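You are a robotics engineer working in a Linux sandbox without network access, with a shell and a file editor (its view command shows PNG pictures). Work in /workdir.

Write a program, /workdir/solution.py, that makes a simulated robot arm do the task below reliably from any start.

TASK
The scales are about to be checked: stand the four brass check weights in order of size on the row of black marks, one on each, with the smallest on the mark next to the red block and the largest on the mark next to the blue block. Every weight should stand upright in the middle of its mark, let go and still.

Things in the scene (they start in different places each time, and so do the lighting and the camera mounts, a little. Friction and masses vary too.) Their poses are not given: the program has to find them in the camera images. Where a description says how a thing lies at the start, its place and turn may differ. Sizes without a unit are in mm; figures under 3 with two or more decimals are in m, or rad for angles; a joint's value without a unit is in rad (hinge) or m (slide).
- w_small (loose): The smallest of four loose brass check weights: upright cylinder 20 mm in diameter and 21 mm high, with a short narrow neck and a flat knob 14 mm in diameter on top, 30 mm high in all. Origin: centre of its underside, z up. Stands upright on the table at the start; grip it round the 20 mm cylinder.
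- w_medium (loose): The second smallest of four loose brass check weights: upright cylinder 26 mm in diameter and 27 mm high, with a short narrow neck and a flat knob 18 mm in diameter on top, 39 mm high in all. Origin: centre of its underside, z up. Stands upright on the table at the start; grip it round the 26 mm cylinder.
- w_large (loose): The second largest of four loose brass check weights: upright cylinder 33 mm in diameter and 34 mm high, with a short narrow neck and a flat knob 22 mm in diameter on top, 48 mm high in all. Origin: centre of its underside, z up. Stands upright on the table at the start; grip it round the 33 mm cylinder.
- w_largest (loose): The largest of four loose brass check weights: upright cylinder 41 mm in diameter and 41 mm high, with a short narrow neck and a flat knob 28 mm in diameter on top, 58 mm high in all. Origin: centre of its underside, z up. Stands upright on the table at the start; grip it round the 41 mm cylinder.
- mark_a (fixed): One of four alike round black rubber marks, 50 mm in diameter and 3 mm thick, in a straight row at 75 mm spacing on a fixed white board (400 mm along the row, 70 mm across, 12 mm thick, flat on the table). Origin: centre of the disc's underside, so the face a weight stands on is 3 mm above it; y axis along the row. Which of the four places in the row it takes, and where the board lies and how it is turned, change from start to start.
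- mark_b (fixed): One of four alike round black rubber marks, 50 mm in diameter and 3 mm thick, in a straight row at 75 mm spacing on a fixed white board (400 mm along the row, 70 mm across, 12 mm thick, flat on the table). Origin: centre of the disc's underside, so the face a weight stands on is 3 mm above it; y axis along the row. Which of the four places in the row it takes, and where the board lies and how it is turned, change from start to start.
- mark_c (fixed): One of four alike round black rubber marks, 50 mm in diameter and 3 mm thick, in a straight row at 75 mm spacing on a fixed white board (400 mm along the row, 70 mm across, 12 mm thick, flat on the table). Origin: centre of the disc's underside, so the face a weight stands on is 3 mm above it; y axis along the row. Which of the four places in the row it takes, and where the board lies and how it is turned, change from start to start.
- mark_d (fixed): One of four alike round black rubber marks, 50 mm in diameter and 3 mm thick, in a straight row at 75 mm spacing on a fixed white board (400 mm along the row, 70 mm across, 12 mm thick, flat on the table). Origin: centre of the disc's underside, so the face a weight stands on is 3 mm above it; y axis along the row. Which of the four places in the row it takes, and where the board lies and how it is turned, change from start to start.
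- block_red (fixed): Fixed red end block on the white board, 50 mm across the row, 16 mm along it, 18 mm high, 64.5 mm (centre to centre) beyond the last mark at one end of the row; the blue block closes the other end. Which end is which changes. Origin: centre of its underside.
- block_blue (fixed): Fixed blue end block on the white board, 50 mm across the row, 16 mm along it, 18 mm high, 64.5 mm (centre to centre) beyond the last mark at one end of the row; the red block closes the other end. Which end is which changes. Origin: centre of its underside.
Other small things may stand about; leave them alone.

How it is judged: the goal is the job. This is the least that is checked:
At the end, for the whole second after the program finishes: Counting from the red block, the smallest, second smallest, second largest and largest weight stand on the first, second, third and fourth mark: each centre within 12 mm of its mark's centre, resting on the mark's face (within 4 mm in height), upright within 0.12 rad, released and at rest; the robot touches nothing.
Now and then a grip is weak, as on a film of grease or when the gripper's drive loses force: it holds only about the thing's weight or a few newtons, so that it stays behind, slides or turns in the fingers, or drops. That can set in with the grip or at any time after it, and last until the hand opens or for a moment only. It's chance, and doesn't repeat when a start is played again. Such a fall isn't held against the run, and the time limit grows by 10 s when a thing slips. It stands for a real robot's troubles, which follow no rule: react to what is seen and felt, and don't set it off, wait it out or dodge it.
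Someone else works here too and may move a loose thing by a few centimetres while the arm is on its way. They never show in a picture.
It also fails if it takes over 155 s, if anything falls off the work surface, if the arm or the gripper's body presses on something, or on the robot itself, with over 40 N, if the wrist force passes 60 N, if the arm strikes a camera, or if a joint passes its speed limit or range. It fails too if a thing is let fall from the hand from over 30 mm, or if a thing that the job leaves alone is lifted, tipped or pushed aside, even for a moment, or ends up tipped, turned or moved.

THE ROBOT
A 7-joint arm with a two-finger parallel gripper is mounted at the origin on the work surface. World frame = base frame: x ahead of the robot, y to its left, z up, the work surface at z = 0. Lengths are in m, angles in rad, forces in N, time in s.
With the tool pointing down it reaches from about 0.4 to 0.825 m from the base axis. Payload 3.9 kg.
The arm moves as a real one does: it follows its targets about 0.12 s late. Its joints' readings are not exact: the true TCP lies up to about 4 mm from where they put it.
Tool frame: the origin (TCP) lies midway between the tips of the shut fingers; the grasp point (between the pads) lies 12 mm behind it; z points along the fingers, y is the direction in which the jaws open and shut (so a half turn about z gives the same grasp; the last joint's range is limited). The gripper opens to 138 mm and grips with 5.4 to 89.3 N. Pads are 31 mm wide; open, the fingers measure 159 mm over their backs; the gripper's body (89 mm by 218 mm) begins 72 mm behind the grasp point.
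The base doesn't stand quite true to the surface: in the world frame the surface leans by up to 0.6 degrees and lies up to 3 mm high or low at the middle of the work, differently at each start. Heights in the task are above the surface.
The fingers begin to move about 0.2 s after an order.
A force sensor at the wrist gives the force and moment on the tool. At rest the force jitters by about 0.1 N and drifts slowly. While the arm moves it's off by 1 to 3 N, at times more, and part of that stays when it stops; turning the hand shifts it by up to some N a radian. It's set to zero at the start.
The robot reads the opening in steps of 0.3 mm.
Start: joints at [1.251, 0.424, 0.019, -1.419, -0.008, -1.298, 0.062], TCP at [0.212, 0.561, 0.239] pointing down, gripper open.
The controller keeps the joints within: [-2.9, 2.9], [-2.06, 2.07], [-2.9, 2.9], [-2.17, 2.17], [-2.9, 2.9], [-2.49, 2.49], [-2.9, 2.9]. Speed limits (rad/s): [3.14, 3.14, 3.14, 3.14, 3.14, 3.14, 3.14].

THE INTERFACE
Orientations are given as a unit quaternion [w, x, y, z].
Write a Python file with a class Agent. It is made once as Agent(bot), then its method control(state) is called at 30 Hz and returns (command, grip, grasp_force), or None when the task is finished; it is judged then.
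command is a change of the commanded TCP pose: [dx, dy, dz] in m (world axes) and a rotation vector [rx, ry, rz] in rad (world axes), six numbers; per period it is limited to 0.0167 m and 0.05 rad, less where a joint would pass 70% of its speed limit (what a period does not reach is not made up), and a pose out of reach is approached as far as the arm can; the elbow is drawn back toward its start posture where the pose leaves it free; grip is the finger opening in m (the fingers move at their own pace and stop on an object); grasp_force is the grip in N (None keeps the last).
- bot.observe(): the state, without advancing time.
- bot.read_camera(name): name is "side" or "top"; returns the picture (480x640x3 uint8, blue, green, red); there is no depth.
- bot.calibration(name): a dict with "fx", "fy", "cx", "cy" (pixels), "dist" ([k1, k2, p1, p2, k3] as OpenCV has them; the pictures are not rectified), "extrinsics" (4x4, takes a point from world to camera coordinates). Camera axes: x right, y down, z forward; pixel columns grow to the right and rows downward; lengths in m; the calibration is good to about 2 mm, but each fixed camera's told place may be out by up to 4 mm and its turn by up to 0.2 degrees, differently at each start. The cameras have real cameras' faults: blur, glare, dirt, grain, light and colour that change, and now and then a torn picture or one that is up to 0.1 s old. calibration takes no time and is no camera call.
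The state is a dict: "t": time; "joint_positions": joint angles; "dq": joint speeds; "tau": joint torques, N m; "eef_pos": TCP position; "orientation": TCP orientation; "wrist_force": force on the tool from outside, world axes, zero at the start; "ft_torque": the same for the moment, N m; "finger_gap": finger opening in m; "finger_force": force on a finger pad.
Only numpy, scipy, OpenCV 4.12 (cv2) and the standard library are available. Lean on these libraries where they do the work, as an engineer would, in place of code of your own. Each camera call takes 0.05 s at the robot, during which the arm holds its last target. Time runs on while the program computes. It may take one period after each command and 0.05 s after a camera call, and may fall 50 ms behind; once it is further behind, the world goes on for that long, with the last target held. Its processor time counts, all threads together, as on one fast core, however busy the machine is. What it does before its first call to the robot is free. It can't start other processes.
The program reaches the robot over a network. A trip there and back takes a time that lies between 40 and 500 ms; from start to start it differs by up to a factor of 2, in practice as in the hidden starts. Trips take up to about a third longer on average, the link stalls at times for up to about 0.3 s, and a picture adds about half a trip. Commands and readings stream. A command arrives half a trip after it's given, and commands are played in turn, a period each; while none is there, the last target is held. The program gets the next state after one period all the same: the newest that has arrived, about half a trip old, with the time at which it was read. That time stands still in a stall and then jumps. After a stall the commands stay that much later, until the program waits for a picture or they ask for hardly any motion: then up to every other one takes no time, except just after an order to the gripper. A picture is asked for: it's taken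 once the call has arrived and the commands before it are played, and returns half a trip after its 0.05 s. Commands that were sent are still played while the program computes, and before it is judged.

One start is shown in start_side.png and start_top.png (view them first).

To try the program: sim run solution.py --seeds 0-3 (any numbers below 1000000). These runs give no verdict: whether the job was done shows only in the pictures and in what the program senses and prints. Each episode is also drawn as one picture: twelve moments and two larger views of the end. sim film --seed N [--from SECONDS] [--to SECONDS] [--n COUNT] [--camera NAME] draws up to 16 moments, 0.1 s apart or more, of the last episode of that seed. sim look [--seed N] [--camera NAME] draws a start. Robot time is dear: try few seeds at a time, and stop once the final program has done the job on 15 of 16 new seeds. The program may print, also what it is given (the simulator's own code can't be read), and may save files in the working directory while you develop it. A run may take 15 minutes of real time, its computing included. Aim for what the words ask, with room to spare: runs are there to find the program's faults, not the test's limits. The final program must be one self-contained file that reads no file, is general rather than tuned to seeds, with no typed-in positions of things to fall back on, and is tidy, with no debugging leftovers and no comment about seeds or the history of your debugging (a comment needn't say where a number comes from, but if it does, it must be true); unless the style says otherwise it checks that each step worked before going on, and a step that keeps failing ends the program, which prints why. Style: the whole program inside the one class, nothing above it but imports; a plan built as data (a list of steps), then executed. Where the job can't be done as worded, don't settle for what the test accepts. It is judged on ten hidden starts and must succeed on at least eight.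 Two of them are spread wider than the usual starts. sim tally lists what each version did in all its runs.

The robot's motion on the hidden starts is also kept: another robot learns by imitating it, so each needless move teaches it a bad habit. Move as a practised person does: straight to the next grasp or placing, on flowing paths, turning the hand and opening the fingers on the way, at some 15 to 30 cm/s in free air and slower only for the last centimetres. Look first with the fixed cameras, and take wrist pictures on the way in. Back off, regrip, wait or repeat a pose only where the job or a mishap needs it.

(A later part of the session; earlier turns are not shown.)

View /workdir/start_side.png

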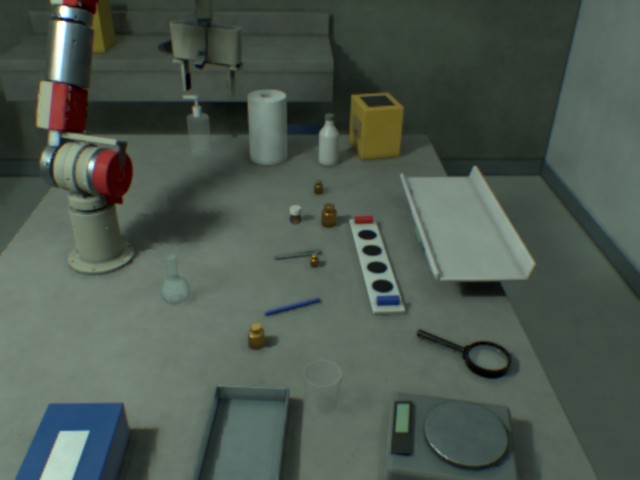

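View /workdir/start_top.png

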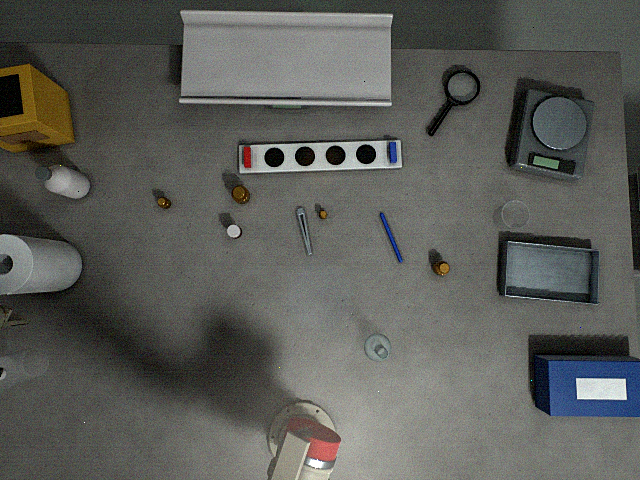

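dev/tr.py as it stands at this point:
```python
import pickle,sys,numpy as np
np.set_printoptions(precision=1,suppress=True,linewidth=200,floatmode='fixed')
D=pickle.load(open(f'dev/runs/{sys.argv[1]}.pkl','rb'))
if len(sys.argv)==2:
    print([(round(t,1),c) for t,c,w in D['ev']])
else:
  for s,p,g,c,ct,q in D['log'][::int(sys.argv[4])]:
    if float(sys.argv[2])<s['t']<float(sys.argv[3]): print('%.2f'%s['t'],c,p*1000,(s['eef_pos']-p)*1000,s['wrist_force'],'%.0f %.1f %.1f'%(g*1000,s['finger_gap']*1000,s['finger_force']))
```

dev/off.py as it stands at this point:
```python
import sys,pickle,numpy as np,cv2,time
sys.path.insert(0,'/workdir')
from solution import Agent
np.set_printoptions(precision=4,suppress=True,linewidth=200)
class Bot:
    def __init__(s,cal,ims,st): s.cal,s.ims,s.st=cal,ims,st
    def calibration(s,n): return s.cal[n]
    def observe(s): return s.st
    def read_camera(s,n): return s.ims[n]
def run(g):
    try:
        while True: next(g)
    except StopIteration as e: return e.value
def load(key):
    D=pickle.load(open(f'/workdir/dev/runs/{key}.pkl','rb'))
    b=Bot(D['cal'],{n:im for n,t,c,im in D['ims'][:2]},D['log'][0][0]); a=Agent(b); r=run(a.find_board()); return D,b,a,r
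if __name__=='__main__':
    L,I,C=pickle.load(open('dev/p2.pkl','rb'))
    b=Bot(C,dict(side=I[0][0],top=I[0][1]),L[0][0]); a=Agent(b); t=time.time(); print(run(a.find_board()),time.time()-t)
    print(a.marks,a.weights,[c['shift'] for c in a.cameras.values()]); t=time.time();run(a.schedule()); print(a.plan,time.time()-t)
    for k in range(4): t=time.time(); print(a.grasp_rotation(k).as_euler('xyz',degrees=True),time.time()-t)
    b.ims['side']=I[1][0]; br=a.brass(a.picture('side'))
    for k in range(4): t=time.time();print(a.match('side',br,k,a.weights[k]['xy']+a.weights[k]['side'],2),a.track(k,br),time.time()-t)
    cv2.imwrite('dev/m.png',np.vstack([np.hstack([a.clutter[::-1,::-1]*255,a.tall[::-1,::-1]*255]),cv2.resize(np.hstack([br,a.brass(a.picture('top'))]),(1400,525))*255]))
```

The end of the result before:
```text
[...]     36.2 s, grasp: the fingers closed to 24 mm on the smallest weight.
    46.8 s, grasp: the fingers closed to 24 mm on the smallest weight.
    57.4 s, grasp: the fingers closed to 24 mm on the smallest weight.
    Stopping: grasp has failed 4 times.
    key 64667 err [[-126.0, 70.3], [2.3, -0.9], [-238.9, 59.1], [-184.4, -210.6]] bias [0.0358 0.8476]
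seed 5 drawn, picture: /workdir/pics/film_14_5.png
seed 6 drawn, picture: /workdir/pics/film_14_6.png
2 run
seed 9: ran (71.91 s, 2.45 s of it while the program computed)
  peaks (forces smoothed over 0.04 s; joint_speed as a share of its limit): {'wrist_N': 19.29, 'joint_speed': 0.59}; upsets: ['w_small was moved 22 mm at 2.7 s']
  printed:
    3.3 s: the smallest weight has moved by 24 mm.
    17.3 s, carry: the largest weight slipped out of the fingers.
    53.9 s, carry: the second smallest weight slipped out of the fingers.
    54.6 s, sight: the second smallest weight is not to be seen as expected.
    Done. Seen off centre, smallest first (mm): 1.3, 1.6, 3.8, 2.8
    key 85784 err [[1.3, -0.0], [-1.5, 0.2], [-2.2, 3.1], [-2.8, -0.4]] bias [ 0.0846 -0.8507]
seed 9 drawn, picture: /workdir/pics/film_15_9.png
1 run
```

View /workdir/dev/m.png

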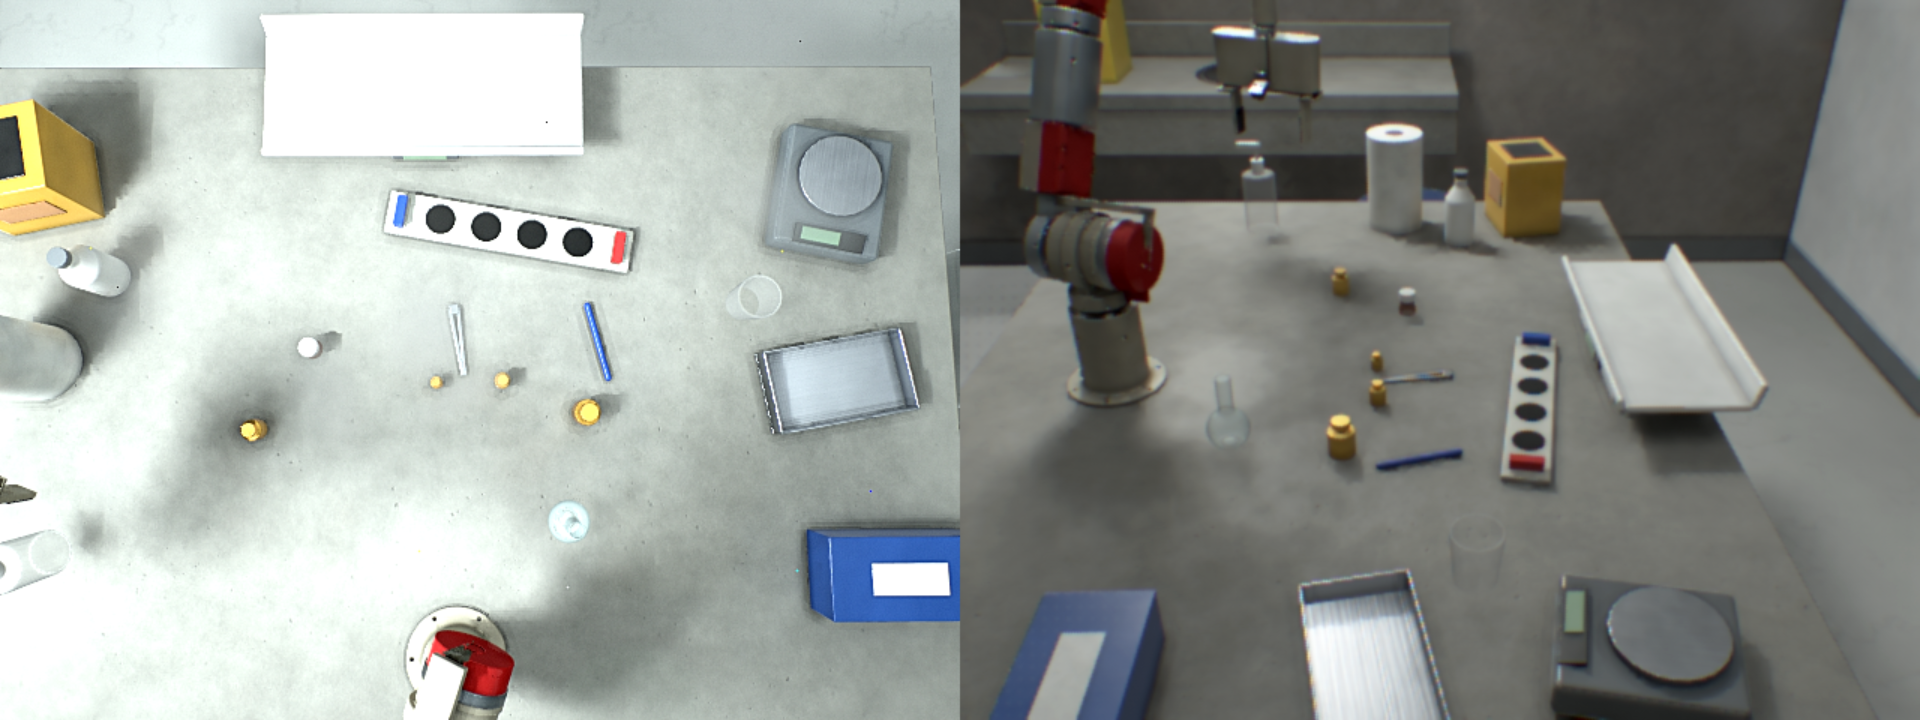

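```bash
cd /workdir; python3 dev/tr.py 78997; python3 dev/tr.py 85784; python3 - <<'E'
import pickle,numpy as np
D=pickle.load(open('dev/runs/78997.pkl','rb')); L=D['log']
f=[np.linalg.norm(l[0]['wrist_force']) for l in L]; i=int(np.argmax(f)); print(L[i][0]['t'],L[i][3])
np.set_printoptions(precision=1,suppress=True)
for s,p,g,c,ct,q in L[i-24:i+20:2]: print('%.2f'%s['t'],c,p*1000,(s['eef_pos']-p)*1000,s['wrist_force'],'%.0f %.1f %.1f'%(g*1000,s['finger_gap']*1000,s['finger_force']))
for t,c,w in D['ev']:
    if t>23 and c[0] in('grasp',): print(t,w[0]['xy']*1000,w[0]['heading'])
for key in('78997','85784'):
    Q=np.array([l[0]['joint_positions'] for l in pickle.load(open(f'dev/runs/{key}.pkl','rb'))['log']]); print(np.round(Q.min(0),2).tolist(),np.round(Q.max(0),2).tolist())
E
python3 dev/tr.py 85784 52.5 55 2; sim film --seed 5 --from 30 --to 55 --n 16
```

```text
[(0.0, ('find_board',)), (0.0, ('approach', 3)), (2.8, ('sight', 3)), (2.8, ('grasp', 3)), (4.7, ('carry', 3)), (7.8, ('set_down', 3)), (8.4, ('release', 3)), (8.9, ('approach', 1)), (11.2, ('sight', 1)), (11.2, ('grasp', 1)), (13.5, ('carry', 1)), (16.3, ('set_down', 1)), (17.1, ('release', 1)), (17.5, ('approach', 0)), (19.6, ('sight', 0)), (19.6, ('grasp', 0)), (21.9, ('carry', 0)), (23.8, ('let_go', 0)), (24.4, ('stand_aside',)), (27.3, ('survey',)), (27.4, ('approach', 0)), (31.4, ('sight', 0)), (31.4, ('grasp', 0)), (35.3, ('lay_clear', 0)), (39.5, ('release', 0)), (39.9, ('approach', 0)), (43.8, ('sight', 0)), (43.8, ('grasp', 0)), (47.4, ('stand_up', 0)), (51.7, ('release', 0)), (52.2, ('approach', 0)), (54.2, ('sight', 0)), (54.2, ('stand_aside',)), (56.8, ('survey',)), (57.0, ('approach', 0)), (59.5, ('sight', 0)), (59.5, ('grasp', 0)), (61.4, ('carry', 0)), (64.3, ('set_down', 0)), (65.6, ('release', 0)), (66.1, ('approach', 2)), (68.4, ('sight', 2)), (68.4, ('grasp', 2)), (70.3, ('carry', 2)), (73.8, ('set_down', 2)), (74.2, ('release', 2)), (74.7, ('withdraw',)), (76.3, ('inspect',))]
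[(0.0, ('find_board',)), (0.0, ('approach', 0)), (3.3, ('sight', 0)), (3.3, ('approach', 0)), (5.2, ('grasp', 0)), (7.0, ('carry', 0)), (9.8, ('set_down', 0)), (10.5, ('release', 0)), (10.9, ('approach', 3)), (13.6, ('sight', 3)), (13.6, ('grasp', 3)), (15.5, ('carry', 3)), (17.3, ('let_go', 3)), (17.9, ('stand_aside',)), (19.8, ('survey',)), (19.8, ('approach', 3)), (23.8, ('sight', 3)), (23.8, ('grasp', 3)), (26.4, ('stand_up', 3)), (32.7, ('release', 3)), (33.1, ('approach', 3)), (35.3, ('sight', 3)), (35.3, ('grasp', 3)), (37.1, ('carry', 3)), (40.1, ('set_down', 3)), (40.9, ('release', 3)), (41.3, ('approach', 2)), (43.4, ('sight', 2)), (43.4, ('grasp', 2)), (45.1, ('carry', 2)), (47.7, ('set_down', 2)), (48.5, ('release', 2)), (48.8, ('approach', 1)), (51.3, ('sight', 1)), (51.3, ('grasp', 1)), (53.0, ('carry', 1)), (53.9, ('let_go', 1)), (54.5, ('approach', 1)), (54.6, ('sight', 1)), (54.6, ('stand_aside',)), (58.0, ('survey',)), (58.0, ('approach', 1)), (61.6, ('sight', 1)), (61.6, ('grasp', 1)), (63.3, ('carry', 1)), (66.2, ('set_down', 1)), (66.9, ('release', 1)), (67.3, ('withdraw',)), (69.3, ('inspect',))]
39.9583 ('approach', 0)
39.17 ('lay_clear', 0) [ 391.5 -311.1   -2.5] [0.4 0.1 3.8] [-0.  -1.1 -0.1] 0 19.4 10.0
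39.23 ('lay_clear', 0) [ 391.5 -311.1   -3.3] [0.4 0.1 3.8] [ 0.2 -0.7 -0.1] 0 19.4 10.0
39.30 ('lay_clear', 0) [ 391.5 -311.1   -4.1] [0.4 0.1 3.7] [ 0.2 -0.7 -0.3] 0 19.4 10.0
39.37 ('lay_clear', 0) [ 391.5 -311.1   -4.9] [0.4 0.1 3.7] [ 0.4 -0.7 -0.3] 0 19.4 10.0
39.43 ('lay_clear', 0) [ 391.5 -311.1   -5.7] [0.4 0.1 4. ] [-0.5 -0.6  3. ] 0 19.4 11.5
39.50 ('release', 0) [ 391.5 -311.1   -3.7] [0.4 0.1 1.9] [-1.   1.4 12.2] 44 19.4 17.4
39.57 ('release', 0) [ 391.5 -311.1   -1.7] [ 0.4  0.1 -0.1] [-1.7  2.4 18. ] 44 19.4 20.1
39.63 ('release', 0) [ 391.5 -311.1   -1.7] [ 0.4  0.1 -0.1] [-2.8  3.6 23.5] 44 19.4 22.9
39.70 ('release', 0) [ 391.5 -311.1   -1.7] [ 0.4  0.1 -0.2] [-3.5  4.7 29.4] 44 19.4 25.8
39.77 ('release', 0) [ 391.5 -311.1   -1.7] [ 0.4  0.1 -0.2] [-4.   5.6 33.6] 44 19.4 28.0
39.83 ('release', 0) [ 391.5 -311.1   -1.7] [ 0.4  0.1 -0.2] [-4.2  6.4 34.9] 44 19.4 28.7
39.90 ('release', 0) [ 391.5 -311.1   -1.7] [-0.3  0.6 -0.2] [-7.8  8.4 36.7] 44 21.3 17.9
39.96 ('approach', 0) [ 391.5 -311.1   -1.5] [-4.1  3.8 -0.2] [-14.   15.9  46.8] 44 31.5 22.7
40.03 ('approach', 0) [ 391.5 -311.1   -0.1] [-4.9  4.5 -1.5] [-11.9  13.4  41.4] 44 33.5 20.5
40.11 ('approach', 0) [ 391.5 -311.1    3.4] [-5.2  4.7 -5. ] [-12.3  14.   42.8] 44 34.1 21.3
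40.17 ('approach', 0) [ 391.5 -311.1    9.8] [ -5.1   4.7 -11.4] [-11.9  13.6  42.4] 44 34.1 21.0
40.23 ('approach', 0) [ 391.5 -311.1   19. ] [ -5.2   4.8 -20.5] [-12.2  13.7  42.2] 44 34.4 21.0
40.30 ('approach', 0) [ 391.5 -311.1   30.6] [ -5.4   4.9 -32.2] [-12.4  13.4  39.6] 44 34.8 19.8
40.37 ('approach', 0) [ 391.5 -311.1   43.9] [ -6.2   5.6 -45.3] [-12.5  12.8  31.2] 44 37.1 15.4
40.43 ('approach', 0) [ 391.5 -311.1   57.6] [ -6.8   5.9 -58.7] [-9.   6.3 -0. ] 44 42.0 0.5
40.50 ('approach', 0) [ 391.5 -311.1   70.6] [ -0.7  -0.4 -67.7] [ 2.6 -2.8  2.9] 44 43.6 0.0
40.58 ('approach', 0) [ 391.5 -311.1   81.7] [ -6.3   4.4 -70.5] [-2.8  0.8  0.4] 44 44.0 0.0
31.375 [ 512.  -125.8] 5.375614096142535
43.8 [ 375.5 -323.8] 4.0123889803846895
59.475 [ 379.7 -319.3] None
68.4 [570.5 -89. ] None
[-1.2, 0.12, -0.42, -2.09, -0.75, -1.34, -2.03] [1.26, 1.06, 0.39, -1.38, 0.39, -0.59, 1.55]
[-0.74, 0.09, -0.37, -2.12, -0.22, -1.36, -1.58] [1.26, 0.93, 0.42, -1.28, 0.75, -0.63, 2.67]
52.53 ('grasp', 1) [460.1 -51.0  12.0] [ 1.0 -0.1 10.4] [-0.3 -0.9 -1.3] 0 49.9 0.0
52.60 ('grasp', 1) [460.1 -51.0  12.0] [ 0.7 -0.4  4.8] [-0.5 -0.0 -1.2] 0 49.9 0.0
52.67 ('grasp', 1) [460.1 -51.0  12.0] [ 0.6 -0.5  1.8] [-0.9 -0.5 -0.2] 0 49.9 0.0
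52.73 ('grasp', 1) [460.1 -51.0  12.0] [ 0.7 -0.2  0.7] [-0.9 -0.3 -0.5] 0 49.9 0.0
52.80 ('grasp', 1) [460.1 -51.0  12.0] [ 0.8 -0.2  0.3] [-0.5  0.0 -0.3] 0 49.9 0.0
52.87 ('grasp', 1) [460.1 -51.0  12.0] [ 0.8 -0.0  0.1] [-0.8  0.2 -0.3] 0 49.9 0.0
52.93 ('grasp', 1) [460.1 -51.0  12.0] [ 0.7  0.1 -0.1] [-0.8 -0.2 -0.5] 0 40.7 0.0
53.00 ('grasp', 1) [460.1 -51.0  12.0] [ 0.8  0.1 -0.2] [ 1.4  0.0 -0.6] 0 25.6 14.3
53.06 ('carry', 1) [460.1 -51.0  12.2] [ 0.8  0.1 -0.4] [-0.7 -0.2  0.3] 0 25.6 10.0
53.13 ('carry', 1) [460.1 -51.0  13.7] [ 0.8  0.2 -1.9] [-0.8 -0.3  1.0] 0 25.6 10.0
53.19 ('carry', 1) [460.1 -51.0  17.5] [ 0.8  0.2 -5.8] [-0.7 -0.6  0.2] 0 25.6 10.0
53.27 ('carry', 1) [460.1 -51.0  24.1] [  0.8   0.2 -12.4] [-0.6 -0.8  0.6] 0 25.6 10.0
53.33 ('carry', 1) [460.1 -51.0  33.5] [  0.8   0.3 -21.8] [-0.5 -0.9  0.0] 0 25.6 10.0
53.40 ('carry', 1) [460.1 -51.0  45.0] [  0.8   0.2 -33.4] [-0.4  0.0 -0.2] 0 25.6 10.0
53.47 ('carry', 1) [460.1 -51.0  57.7] [ -0.9   0.3 -44.9] [ 0.5 -1.2 -4.9] 0 25.6 10.0
53.53 ('carry', 1) [460.1 -51.0  70.2] [ -5.3   1.8 -52.5] [-1.4  0.4 -4.6] 0 25.6 10.0
53.59 ('carry', 1) [460.3 -50.9  81.3] [ -8.0   2.8 -55.7] [-2.7  0.7 -2.5] 0 24.9 9.9
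53.66 ('carry', 1) [460.6 -50.9  90.1] [ -6.9   2.4 -53.3] [-1.8  0.1 -4.2] 0 16.7 10.0
53.73 ('carry', 1) [460.9 -50.9  96.5] [ -4.5   1.9 -47.3] [-0.8 -0.2 -1.6] 0 5.6 0.0
53.80 ('carry', 1) [461.0 -50.9 100.7] [ -3.9   1.8 -37.3] [-1.2  1.1  0.5] 0 1.3 0.0
53.87 ('carry', 1) [461.1 -50.9 102.4] [ -3.8   1.9 -28.0] [-1.9  0.5  1.5] 0 0.3 0.0
53.93 ('let_go', 1) [461.1 -50.9 102.4] [ -3.3   1.9 -18.8] [-0.8 -1.1  0.5] 50 0.3 0.0
54.00 ('let_go', 1) [461.1 -50.9 102.4] [ -2.9   1.7 -11.7] [ 0.2 -0.6 -1.4] 50 0.3 0.0
54.07 ('let_go', 1) [461.1 -50.9 102.4] [-1.9  1.3 -6.3] [-0.4 -0.9  0.4] 50 0.3 0.0
54.13 ('let_go', 1) [461.1 -50.9 102.4] [-1.2  0.9 -3.3] [-0.7  0.1  0.3] 50 0.3 0.0
54.19 ('let_go', 1) [461.1 -50.9 102.4] [-1.1  0.5 -2.2] [-0.9  0.5 -0.2] 50 0.3 0.0
54.26 ('let_go', 1) [461.1 -50.9 102.4] [-1.1 -0.3 -1.6] [-1.4 -0.7 -0.2] 50 0.3 0.0
54.33 ('let_go', 1) [461.1 -50.9 102.4] [-0.8 -0.8 -1.2] [-0.9  0.2 -0.4] 50 9.8 0.0
54.39 ('let_go', 1) [461.1 -50.9 102.4] [-0.6 -1.0 -1.0] [-0.8 -0.4 -0.2] 50 23.6 0.0
54.47 ('approach', 1) [461.0 -50.9 102.3] [-0.2 -0.5 -0.7] [-0.6 -0.1 -0.3] 50 42.0 0.0
54.52 ('approach', 1) [460.3 -50.9 100.6] [ 0.7 -0.3  1.1] [-0.7 -0.2 -0.6] 50 47.6 0.0
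54.60 ('approach', 1) [460.1 -51.0 100.0] [ 1.3 -0.1  1.9] [-0.8  0.4 -0.3] 50 49.5 0.0
54.91 ('stand_aside',) [460.1 -51.0 100.3] [3.3 0.1 1.5] [-0.6 -0.5 -0.5] 50 49.9 0.0
54.98 ('stand_aside',) [460.1 -51.0 102.4] [ 3.7  0.1 -0.6] [-0.5  0.0 -0.1] 50 49.9 0.0
picture: /workdir/pics/part_0_5.png
```

View /workdir/pics/part_0_5.png

```bash
cd /workdir; python3 dev/tr.py 78997 33.6 35.6 3;python3 dev/tr.py 78997 37.8 39.3 3; python3 dev/tr.py 78997 49.5 52.6 3; python3 - <<'E'
import sys; sys.path.insert(0,'dev')
from off import *
T=[]
for key,k,tt in (('78997',0,54.2),('85784',1,54.6)):
    D,b,a,r=load(key); R=[]
    t,c,w=[e for e in D['ev'] if abs(e[0]-tt)<.1 and e[1][0]=='sight'][0]; a.weights=w; print(w[k])
    ims=[(n,im) for n,t,c,im in D['ims'] if t>tt-.1][:3]; b.ims['side']=ims[0][1]; br=a.brass(a.picture('side')); ig=a.others('side',k); e=w[k]['xy']+w[k]['side']
    print(a.match('side',br,k,e,2,None,ig),a.match('side',br,k,e,32,None,ig),np.array([a.match('side',br,k,e,4,h,ig)[1] for h in np.arange(0,6.2,.52)]))
    print([x[2][k] for x in D['ev'] if x[0]>tt+2 and x[1][0]=='approach'][0])
    for n,im in ims+[('side',cv2.cvtColor(np.uint8(br*255),8))]:
        u,v=a.project(n,np.r_[w[k]['xy'],0.015])[0].astype(int); R.append(cv2.resize(im[v-30:v+30,u-30:u+30],None,fx=7,fy=7,interpolation=cv2.INTER_CUBIC))
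    T.append(np.hstack(R))
cv2.imwrite('dev/m.png',np.vstack(T))
E
```

View /workdir/dev/m.png

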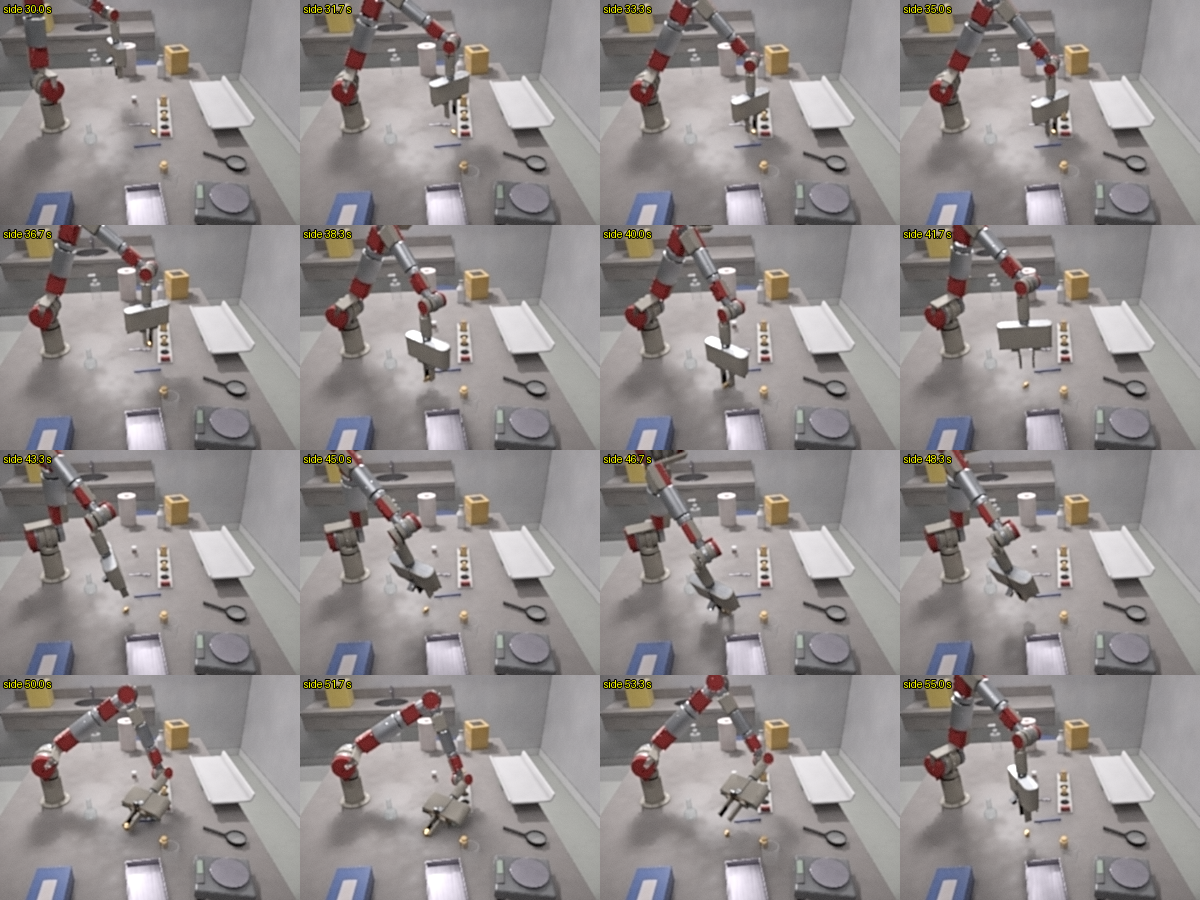

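```text
33.67 ('grasp', 0) [ 503.4 -114.4    7.2] [0.4 0.2 3.7] [ 0.6 -1.0 -0.2] 38 38.0 0.0
33.77 ('grasp', 0) [ 503.4 -114.4    6.0] [0.4 0.2 3.6] [ 0.8 -1.1  0.0] 38 38.0 0.0
33.87 ('grasp', 0) [ 503.4 -114.4    4.8] [0.4 0.2 3.7] [ 0.6 -0.6  0.2] 38 38.0 0.0
33.97 ('grasp', 0) [ 503.4 -114.4    3.6] [0.4 0.2 3.7] [ 0.7 -0.6  0.4] 38 38.0 0.0
34.07 ('grasp', 0) [ 503.4 -114.4    2.4] [0.4 0.2 3.7] [ 0.6 -0.3  0.8] 38 38.0 0.0
34.17 ('grasp', 0) [ 503.4 -114.4    1.2] [0.4 0.2 3.7] [ 0.5 -0.2  0.3] 38 38.0 0.0
34.26 ('grasp', 0) [ 503.4 -114.4   -0.0] [0.4 0.2 3.8] [ 0.9 -0.3  0.3] 38 38.0 0.0
34.37 ('grasp', 0) [ 503.4 -114.4   -1.2] [0.4 0.2 3.7] [ 0.3 -0.4 -0.0] 38 38.0 0.0
34.47 ('grasp', 0) [ 503.4 -114.4   -2.4] [0.4 0.2 3.7] [ 0.3 -0.6 -0.2] 38 38.0 0.0
34.57 ('grasp', 0) [ 503.4 -114.4   -3.6] [0.4 0.2 3.7] [ 0.6 -0.3  0.0] 38 38.0 0.0
34.67 ('grasp', 0) [ 503.4 -114.4   -1.0] [0.5 0.1 1.0] [-1.0  0.1  9.6] 38 38.0 4.8
34.77 ('grasp', 0) [ 503.4 -114.4    2.0] [ 0.5  0.1 -2.1] [-3.0  0.9 18.1] 0 38.0 9.1
34.87 ('grasp', 0) [ 503.4 -114.4    2.0] [ 0.6  0.1 -2.2] [-5.1  1.7 25.8] 0 38.0 12.9
34.97 ('grasp', 0) [ 503.4 -114.4    2.0] [ 0.6  0.0 -2.2] [-6.0  2.5 28.8] 0 38.0 14.4
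35.07 ('grasp', 0) [ 503.4 -114.4    2.0] [ 0.5  0.1 -2.1] [-2.4  1.3 17.8] 0 38.0 8.9
35.17 ('grasp', 0) [ 503.4 -114.4    2.0] [ 0.5  0.1 -2.1] [-1.6  1.2 17.5] 0 38.0 8.7
35.26 ('grasp', 0) [ 503.4 -114.4    2.0] [ 5.0  3.1 -2.2] [ 5.0  4.9 16.5] 0 25.3 8.4
35.37 ('lay_clear', 0) [ 503.4 -114.4    2.3] [ 5.0  2.7 -2.4] [ 2.8  5.4 15.5] 0 19.4 17.1
35.47 ('lay_clear', 0) [ 503.4 -114.4    5.2] [ 5.0  2.7 -5.3] [ 2.6  5.0 16.1] 0 19.4 17.6
35.57 ('lay_clear', 0) [ 503.4 -114.4   13.7] [  5.0   2.7 -13.9] [ 1.9  4.6 15.4] 0 19.4 17.1
37.87 ('lay_clear', 0) [ 391.5 -311.1   43.9] [-2.8 -0.7 54.2] [ 0.1 -0.3 -0.1] 0 19.4 10.0
37.98 ('lay_clear', 0) [ 391.5 -311.1   26.5] [ 0.4 -4.8 63.3] [ 1.4 -0.2  3.0] 0 19.4 10.0
38.07 ('lay_clear', 0) [ 391.5 -311.1   14.6] [ 3.3 -5.8 60.9] [ 0.8 -0.4 -0.8] 0 19.4 10.0
38.17 ('lay_clear', 0) [ 391.5 -311.1    9.0] [ 2.8 -2.4 47.6] [-0.7 -1.2 -1.2] 0 19.4 10.0
38.27 ('lay_clear', 0) [ 391.5 -311.1    7.9] [ 4.0  0.1 30.0] [ 1.0 -1.9 -0.8] 0 19.4 10.0
38.37 ('lay_clear', 0) [ 391.5 -311.1    7.1] [ 4.2  0.6 15.9] [ 0.8 -1.0 -1.8] 0 19.4 10.0
38.47 ('lay_clear', 0) [ 391.5 -311.1    5.9] [3.2 0.4 7.6] [ 0.9 -1.5 -1.5] 0 19.4 10.0
38.57 ('lay_clear', 0) [ 391.5 -311.1    4.7] [2.6 0.8 4.7] [-0.3 -1.7 -0.9] 0 19.4 10.0
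38.67 ('lay_clear', 0) [ 391.5 -311.1    3.5] [2.2 0.7 4.6] [-0.1 -0.8 -0.4] 0 19.4 10.0
38.77 ('lay_clear', 0) [ 391.5 -311.1    2.3] [1.5 0.3 4.5] [ 0.2 -1.2 -0.3] 0 19.4 10.0
38.87 ('lay_clear', 0) [ 391.5 -311.1    1.1] [0.9 0.2 4.1] [-0.2 -0.8 -0.7] 0 19.4 10.0
38.97 ('lay_clear', 0) [ 391.5 -311.1   -0.1] [0.6 0.1 3.9] [ 0.3 -0.6 -0.7] 0 19.4 10.0
39.06 ('lay_clear', 0) [ 391.5 -311.1   -1.3] [0.5 0.1 3.9] [ 0.3 -0.8 -0.6] 0 19.4 10.0
39.17 ('lay_clear', 0) [ 391.5 -311.1   -2.5] [0.4 0.1 3.8] [-0.0 -1.1 -0.1] 0 19.4 10.0
39.27 ('lay_clear', 0) [ 391.5 -311.1   -3.7] [0.4 0.1 3.8] [ 0.3 -1.2 -0.3] 0 19.4 10.0
49.58 ('stand_up', 0) [ 381.2 -323.3   57.5] [ 4.2  9.3 34.8] [ 1.4  0.7 -0.6] 0 19.7 10.0
49.67 ('stand_up', 0) [ 381.2 -323.3   42.0] [ 4.1  9.1 44.7] [ 0.3  1.0 -1.3] 0 19.7 10.0
49.77 ('stand_up', 0) [ 381.2 -323.3   31.9] [ 2.7  6.6 47.2] [-0.6  0.9  1.6] 0 19.7 10.0
49.88 ('stand_up', 0) [ 381.2 -323.3   27.9] [ 1.7  4.0 35.6] [ 0.1  0.2 -1.0] 0 19.7 10.0
49.98 ('stand_up', 0) [ 381.2 -323.3   27.5] [ 1.4  3.0 20.0] [ 1.6  1.0 -0.7] 0 19.7 10.0
50.08 ('stand_up', 0) [ 381.2 -323.3   26.3] [ 0.7  1.7 10.0] [ 0.3  1.2 -1.5] 0 19.7 10.0
50.17 ('stand_up', 0) [ 381.2 -323.3   25.1] [0.5 1.1 4.2] [-0.1  0.3 -1.7] 0 19.7 10.0
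50.27 ('stand_up', 0) [ 381.2 -323.3   23.9] [0.9 1.0 3.0] [ 0.5  0.4 -1.4] 0 19.7 10.0
50.38 ('stand_up', 0) [ 381.2 -323.3   22.7] [ 0.7 -0.1  3.8] [ 0.2  0.0 -0.4] 0 19.7 10.0
50.48 ('stand_up', 0) [ 381.2 -323.3   21.5] [ 0.6 -0.7  4.1] [ 0.3  0.5 -1.1] 0 19.7 10.0
50.58 ('stand_up', 0) [ 381.2 -323.3   20.3] [ 0.6 -1.1  4.1] [ 0.9  0.1 -1.1] 0 19.7 10.0
50.67 ('stand_up', 0) [ 381.2 -323.3   19.1] [ 0.5 -0.7  4.0] [-0.1  0.7 -1.0] 0 19.7 10.0
50.77 ('stand_up', 0) [ 381.2 -323.3   17.9] [ 0.4 -0.4  3.9] [ 0.8  0.2 -1.0] 0 19.7 10.0
50.88 ('stand_up', 0) [ 381.2 -323.3   16.7] [ 0.5 -0.1  3.8] [ 0.5 -0.1 -1.2] 0 19.7 10.0
50.98 ('stand_up', 0) [ 381.2 -323.3   15.5] [0.5 0.0 3.8] [ 0.4  0.2 -1.1] 0 19.7 10.0
51.08 ('stand_up', 0) [ 381.2 -323.3   14.3] [0.5 0.1 3.8] [ 0.4  0.1 -1.3] 0 19.7 10.0
51.17 ('stand_up', 0) [ 381.2 -323.3   13.1] [0.5 0.2 3.7] [ 0.4 -0.0 -1.0] 0 19.7 10.0
51.27 ('stand_up', 0) [ 381.2 -323.3   11.9] [0.4 0.2 3.7] [ 0.3  0.3 -1.1] 0 19.7 10.0
51.38 ('stand_up', 0) [ 381.2 -323.3   10.7] [0.4 0.2 3.7] [ 0.1  0.3 -1.2] 0 19.7 10.0
51.48 ('stand_up', 0) [ 381.2 -323.3    9.5] [0.4 0.2 3.7] [ 0.4  0.1 -1.3] 0 19.7 10.0
51.58 ('stand_up', 0) [ 381.2 -323.3    8.3] [0.4 0.2 3.7] [ 0.6  0.4 -1.2] 0 19.7 10.3
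51.67 ('stand_up', 0) [ 381.2 -323.3    7.1] [0.5 0.1 4.7] [1.6 2.0 2.8] 0 19.7 11.5
51.77 ('release', 0) [ 381.2 -323.3   10.6] [0.4 0.1 1.1] [2.2 4.0 6.2] 44 19.7 13.2
51.88 ('release', 0) [ 381.2 -323.3   11.7] [ 0.5  0.1 -0.1] [2.6 5.8 9.4] 44 19.7 14.5
51.98 ('release', 0) [ 381.2 -323.3   11.7] [ 0.5  0.1 -0.2] [ 3.2  6.6 11.3] 44 19.7 15.5
52.08 ('release', 0) [ 381.2 -323.3   11.7] [ 0.4  0.1 -0.1] [ 2.9  6.4 10.4] 44 19.7 14.7
52.17 ('approach', 0) [ 381.2 -323.3   11.8] [ 3.3 -2.0  0.1] [4.5 0.4 3.5] 44 27.2 2.4
52.27 ('approach', 0) [ 381.2 -323.3   13.5] [ 2.2 -2.7 -1.5] [ 2.1 -2.0  2.4] 44 41.7 2.2
52.38 ('approach', 0) [ 381.2 -323.3   20.2] [ 2.1 -2.6 -8.2] [ 4.2 -2.4  4.4] 44 43.6 2.5
52.48 ('approach', 0) [ 381.2 -323.3   33.2] [  2.0  -2.4 -21.2] [ 4.4 -2.9  4.7] 44 44.0 2.7
52.58 ('approach', 0) [ 381.2 -323.3   51.1] [  1.8  -2.3 -39.1] [ 4.2 -3.1  3.6] 44 44.0 2.3
{'xy': array([ 0.3824, -0.3221]), 'heading': None, 'side': array([0.0001, 0.0014]), 'clarity': 0.7, 'upset': True, 'margin': 0.012, 'cramped': False}
(array([ 0.3814, -0.3214]), 0.7000551223754883) (array([ 0.3814, -0.3214]), 0.7000551223754883) [0.7151 0.6709 0.6941 0.7361 0.701  0.6593 0.7069 0.6702 0.6854 0.7314 0.6988 0.6557]
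{'xy': array([ 0.3797, -0.3193]), 'heading': None, 'side': array([ 0.0015, -0.0023]), 'clarity': 0.7012261152267456, 'upset': False, 'margin': 0.012, 'cramped': False}
{'xy': array([ 0.4601, -0.051 ]), 'heading': None, 'side': array([0.0001, 0.0079]), 'clarity': 0.8463783860206604, 'upset': True, 'margin': 0.012, 'cramped': False}
(array([ 0.4554, -0.039 ]), 0.7789349555969238) (array([ 0.4521, -0.0402]), 0.8102261424064636) [0.7387 0.6954 0.7764 0.8772 0.7897 0.6978 0.7382 0.6902 0.7654 0.8745 0.7891 0.6941]
{'xy': array([ 0.4526, -0.0489]), 'heading': None, 'side': array([-0.0004,  0.0082]), 'clarity': 0.834662914276123, 'upset': False, 'margin': 0.012, 'cramped': False}
```

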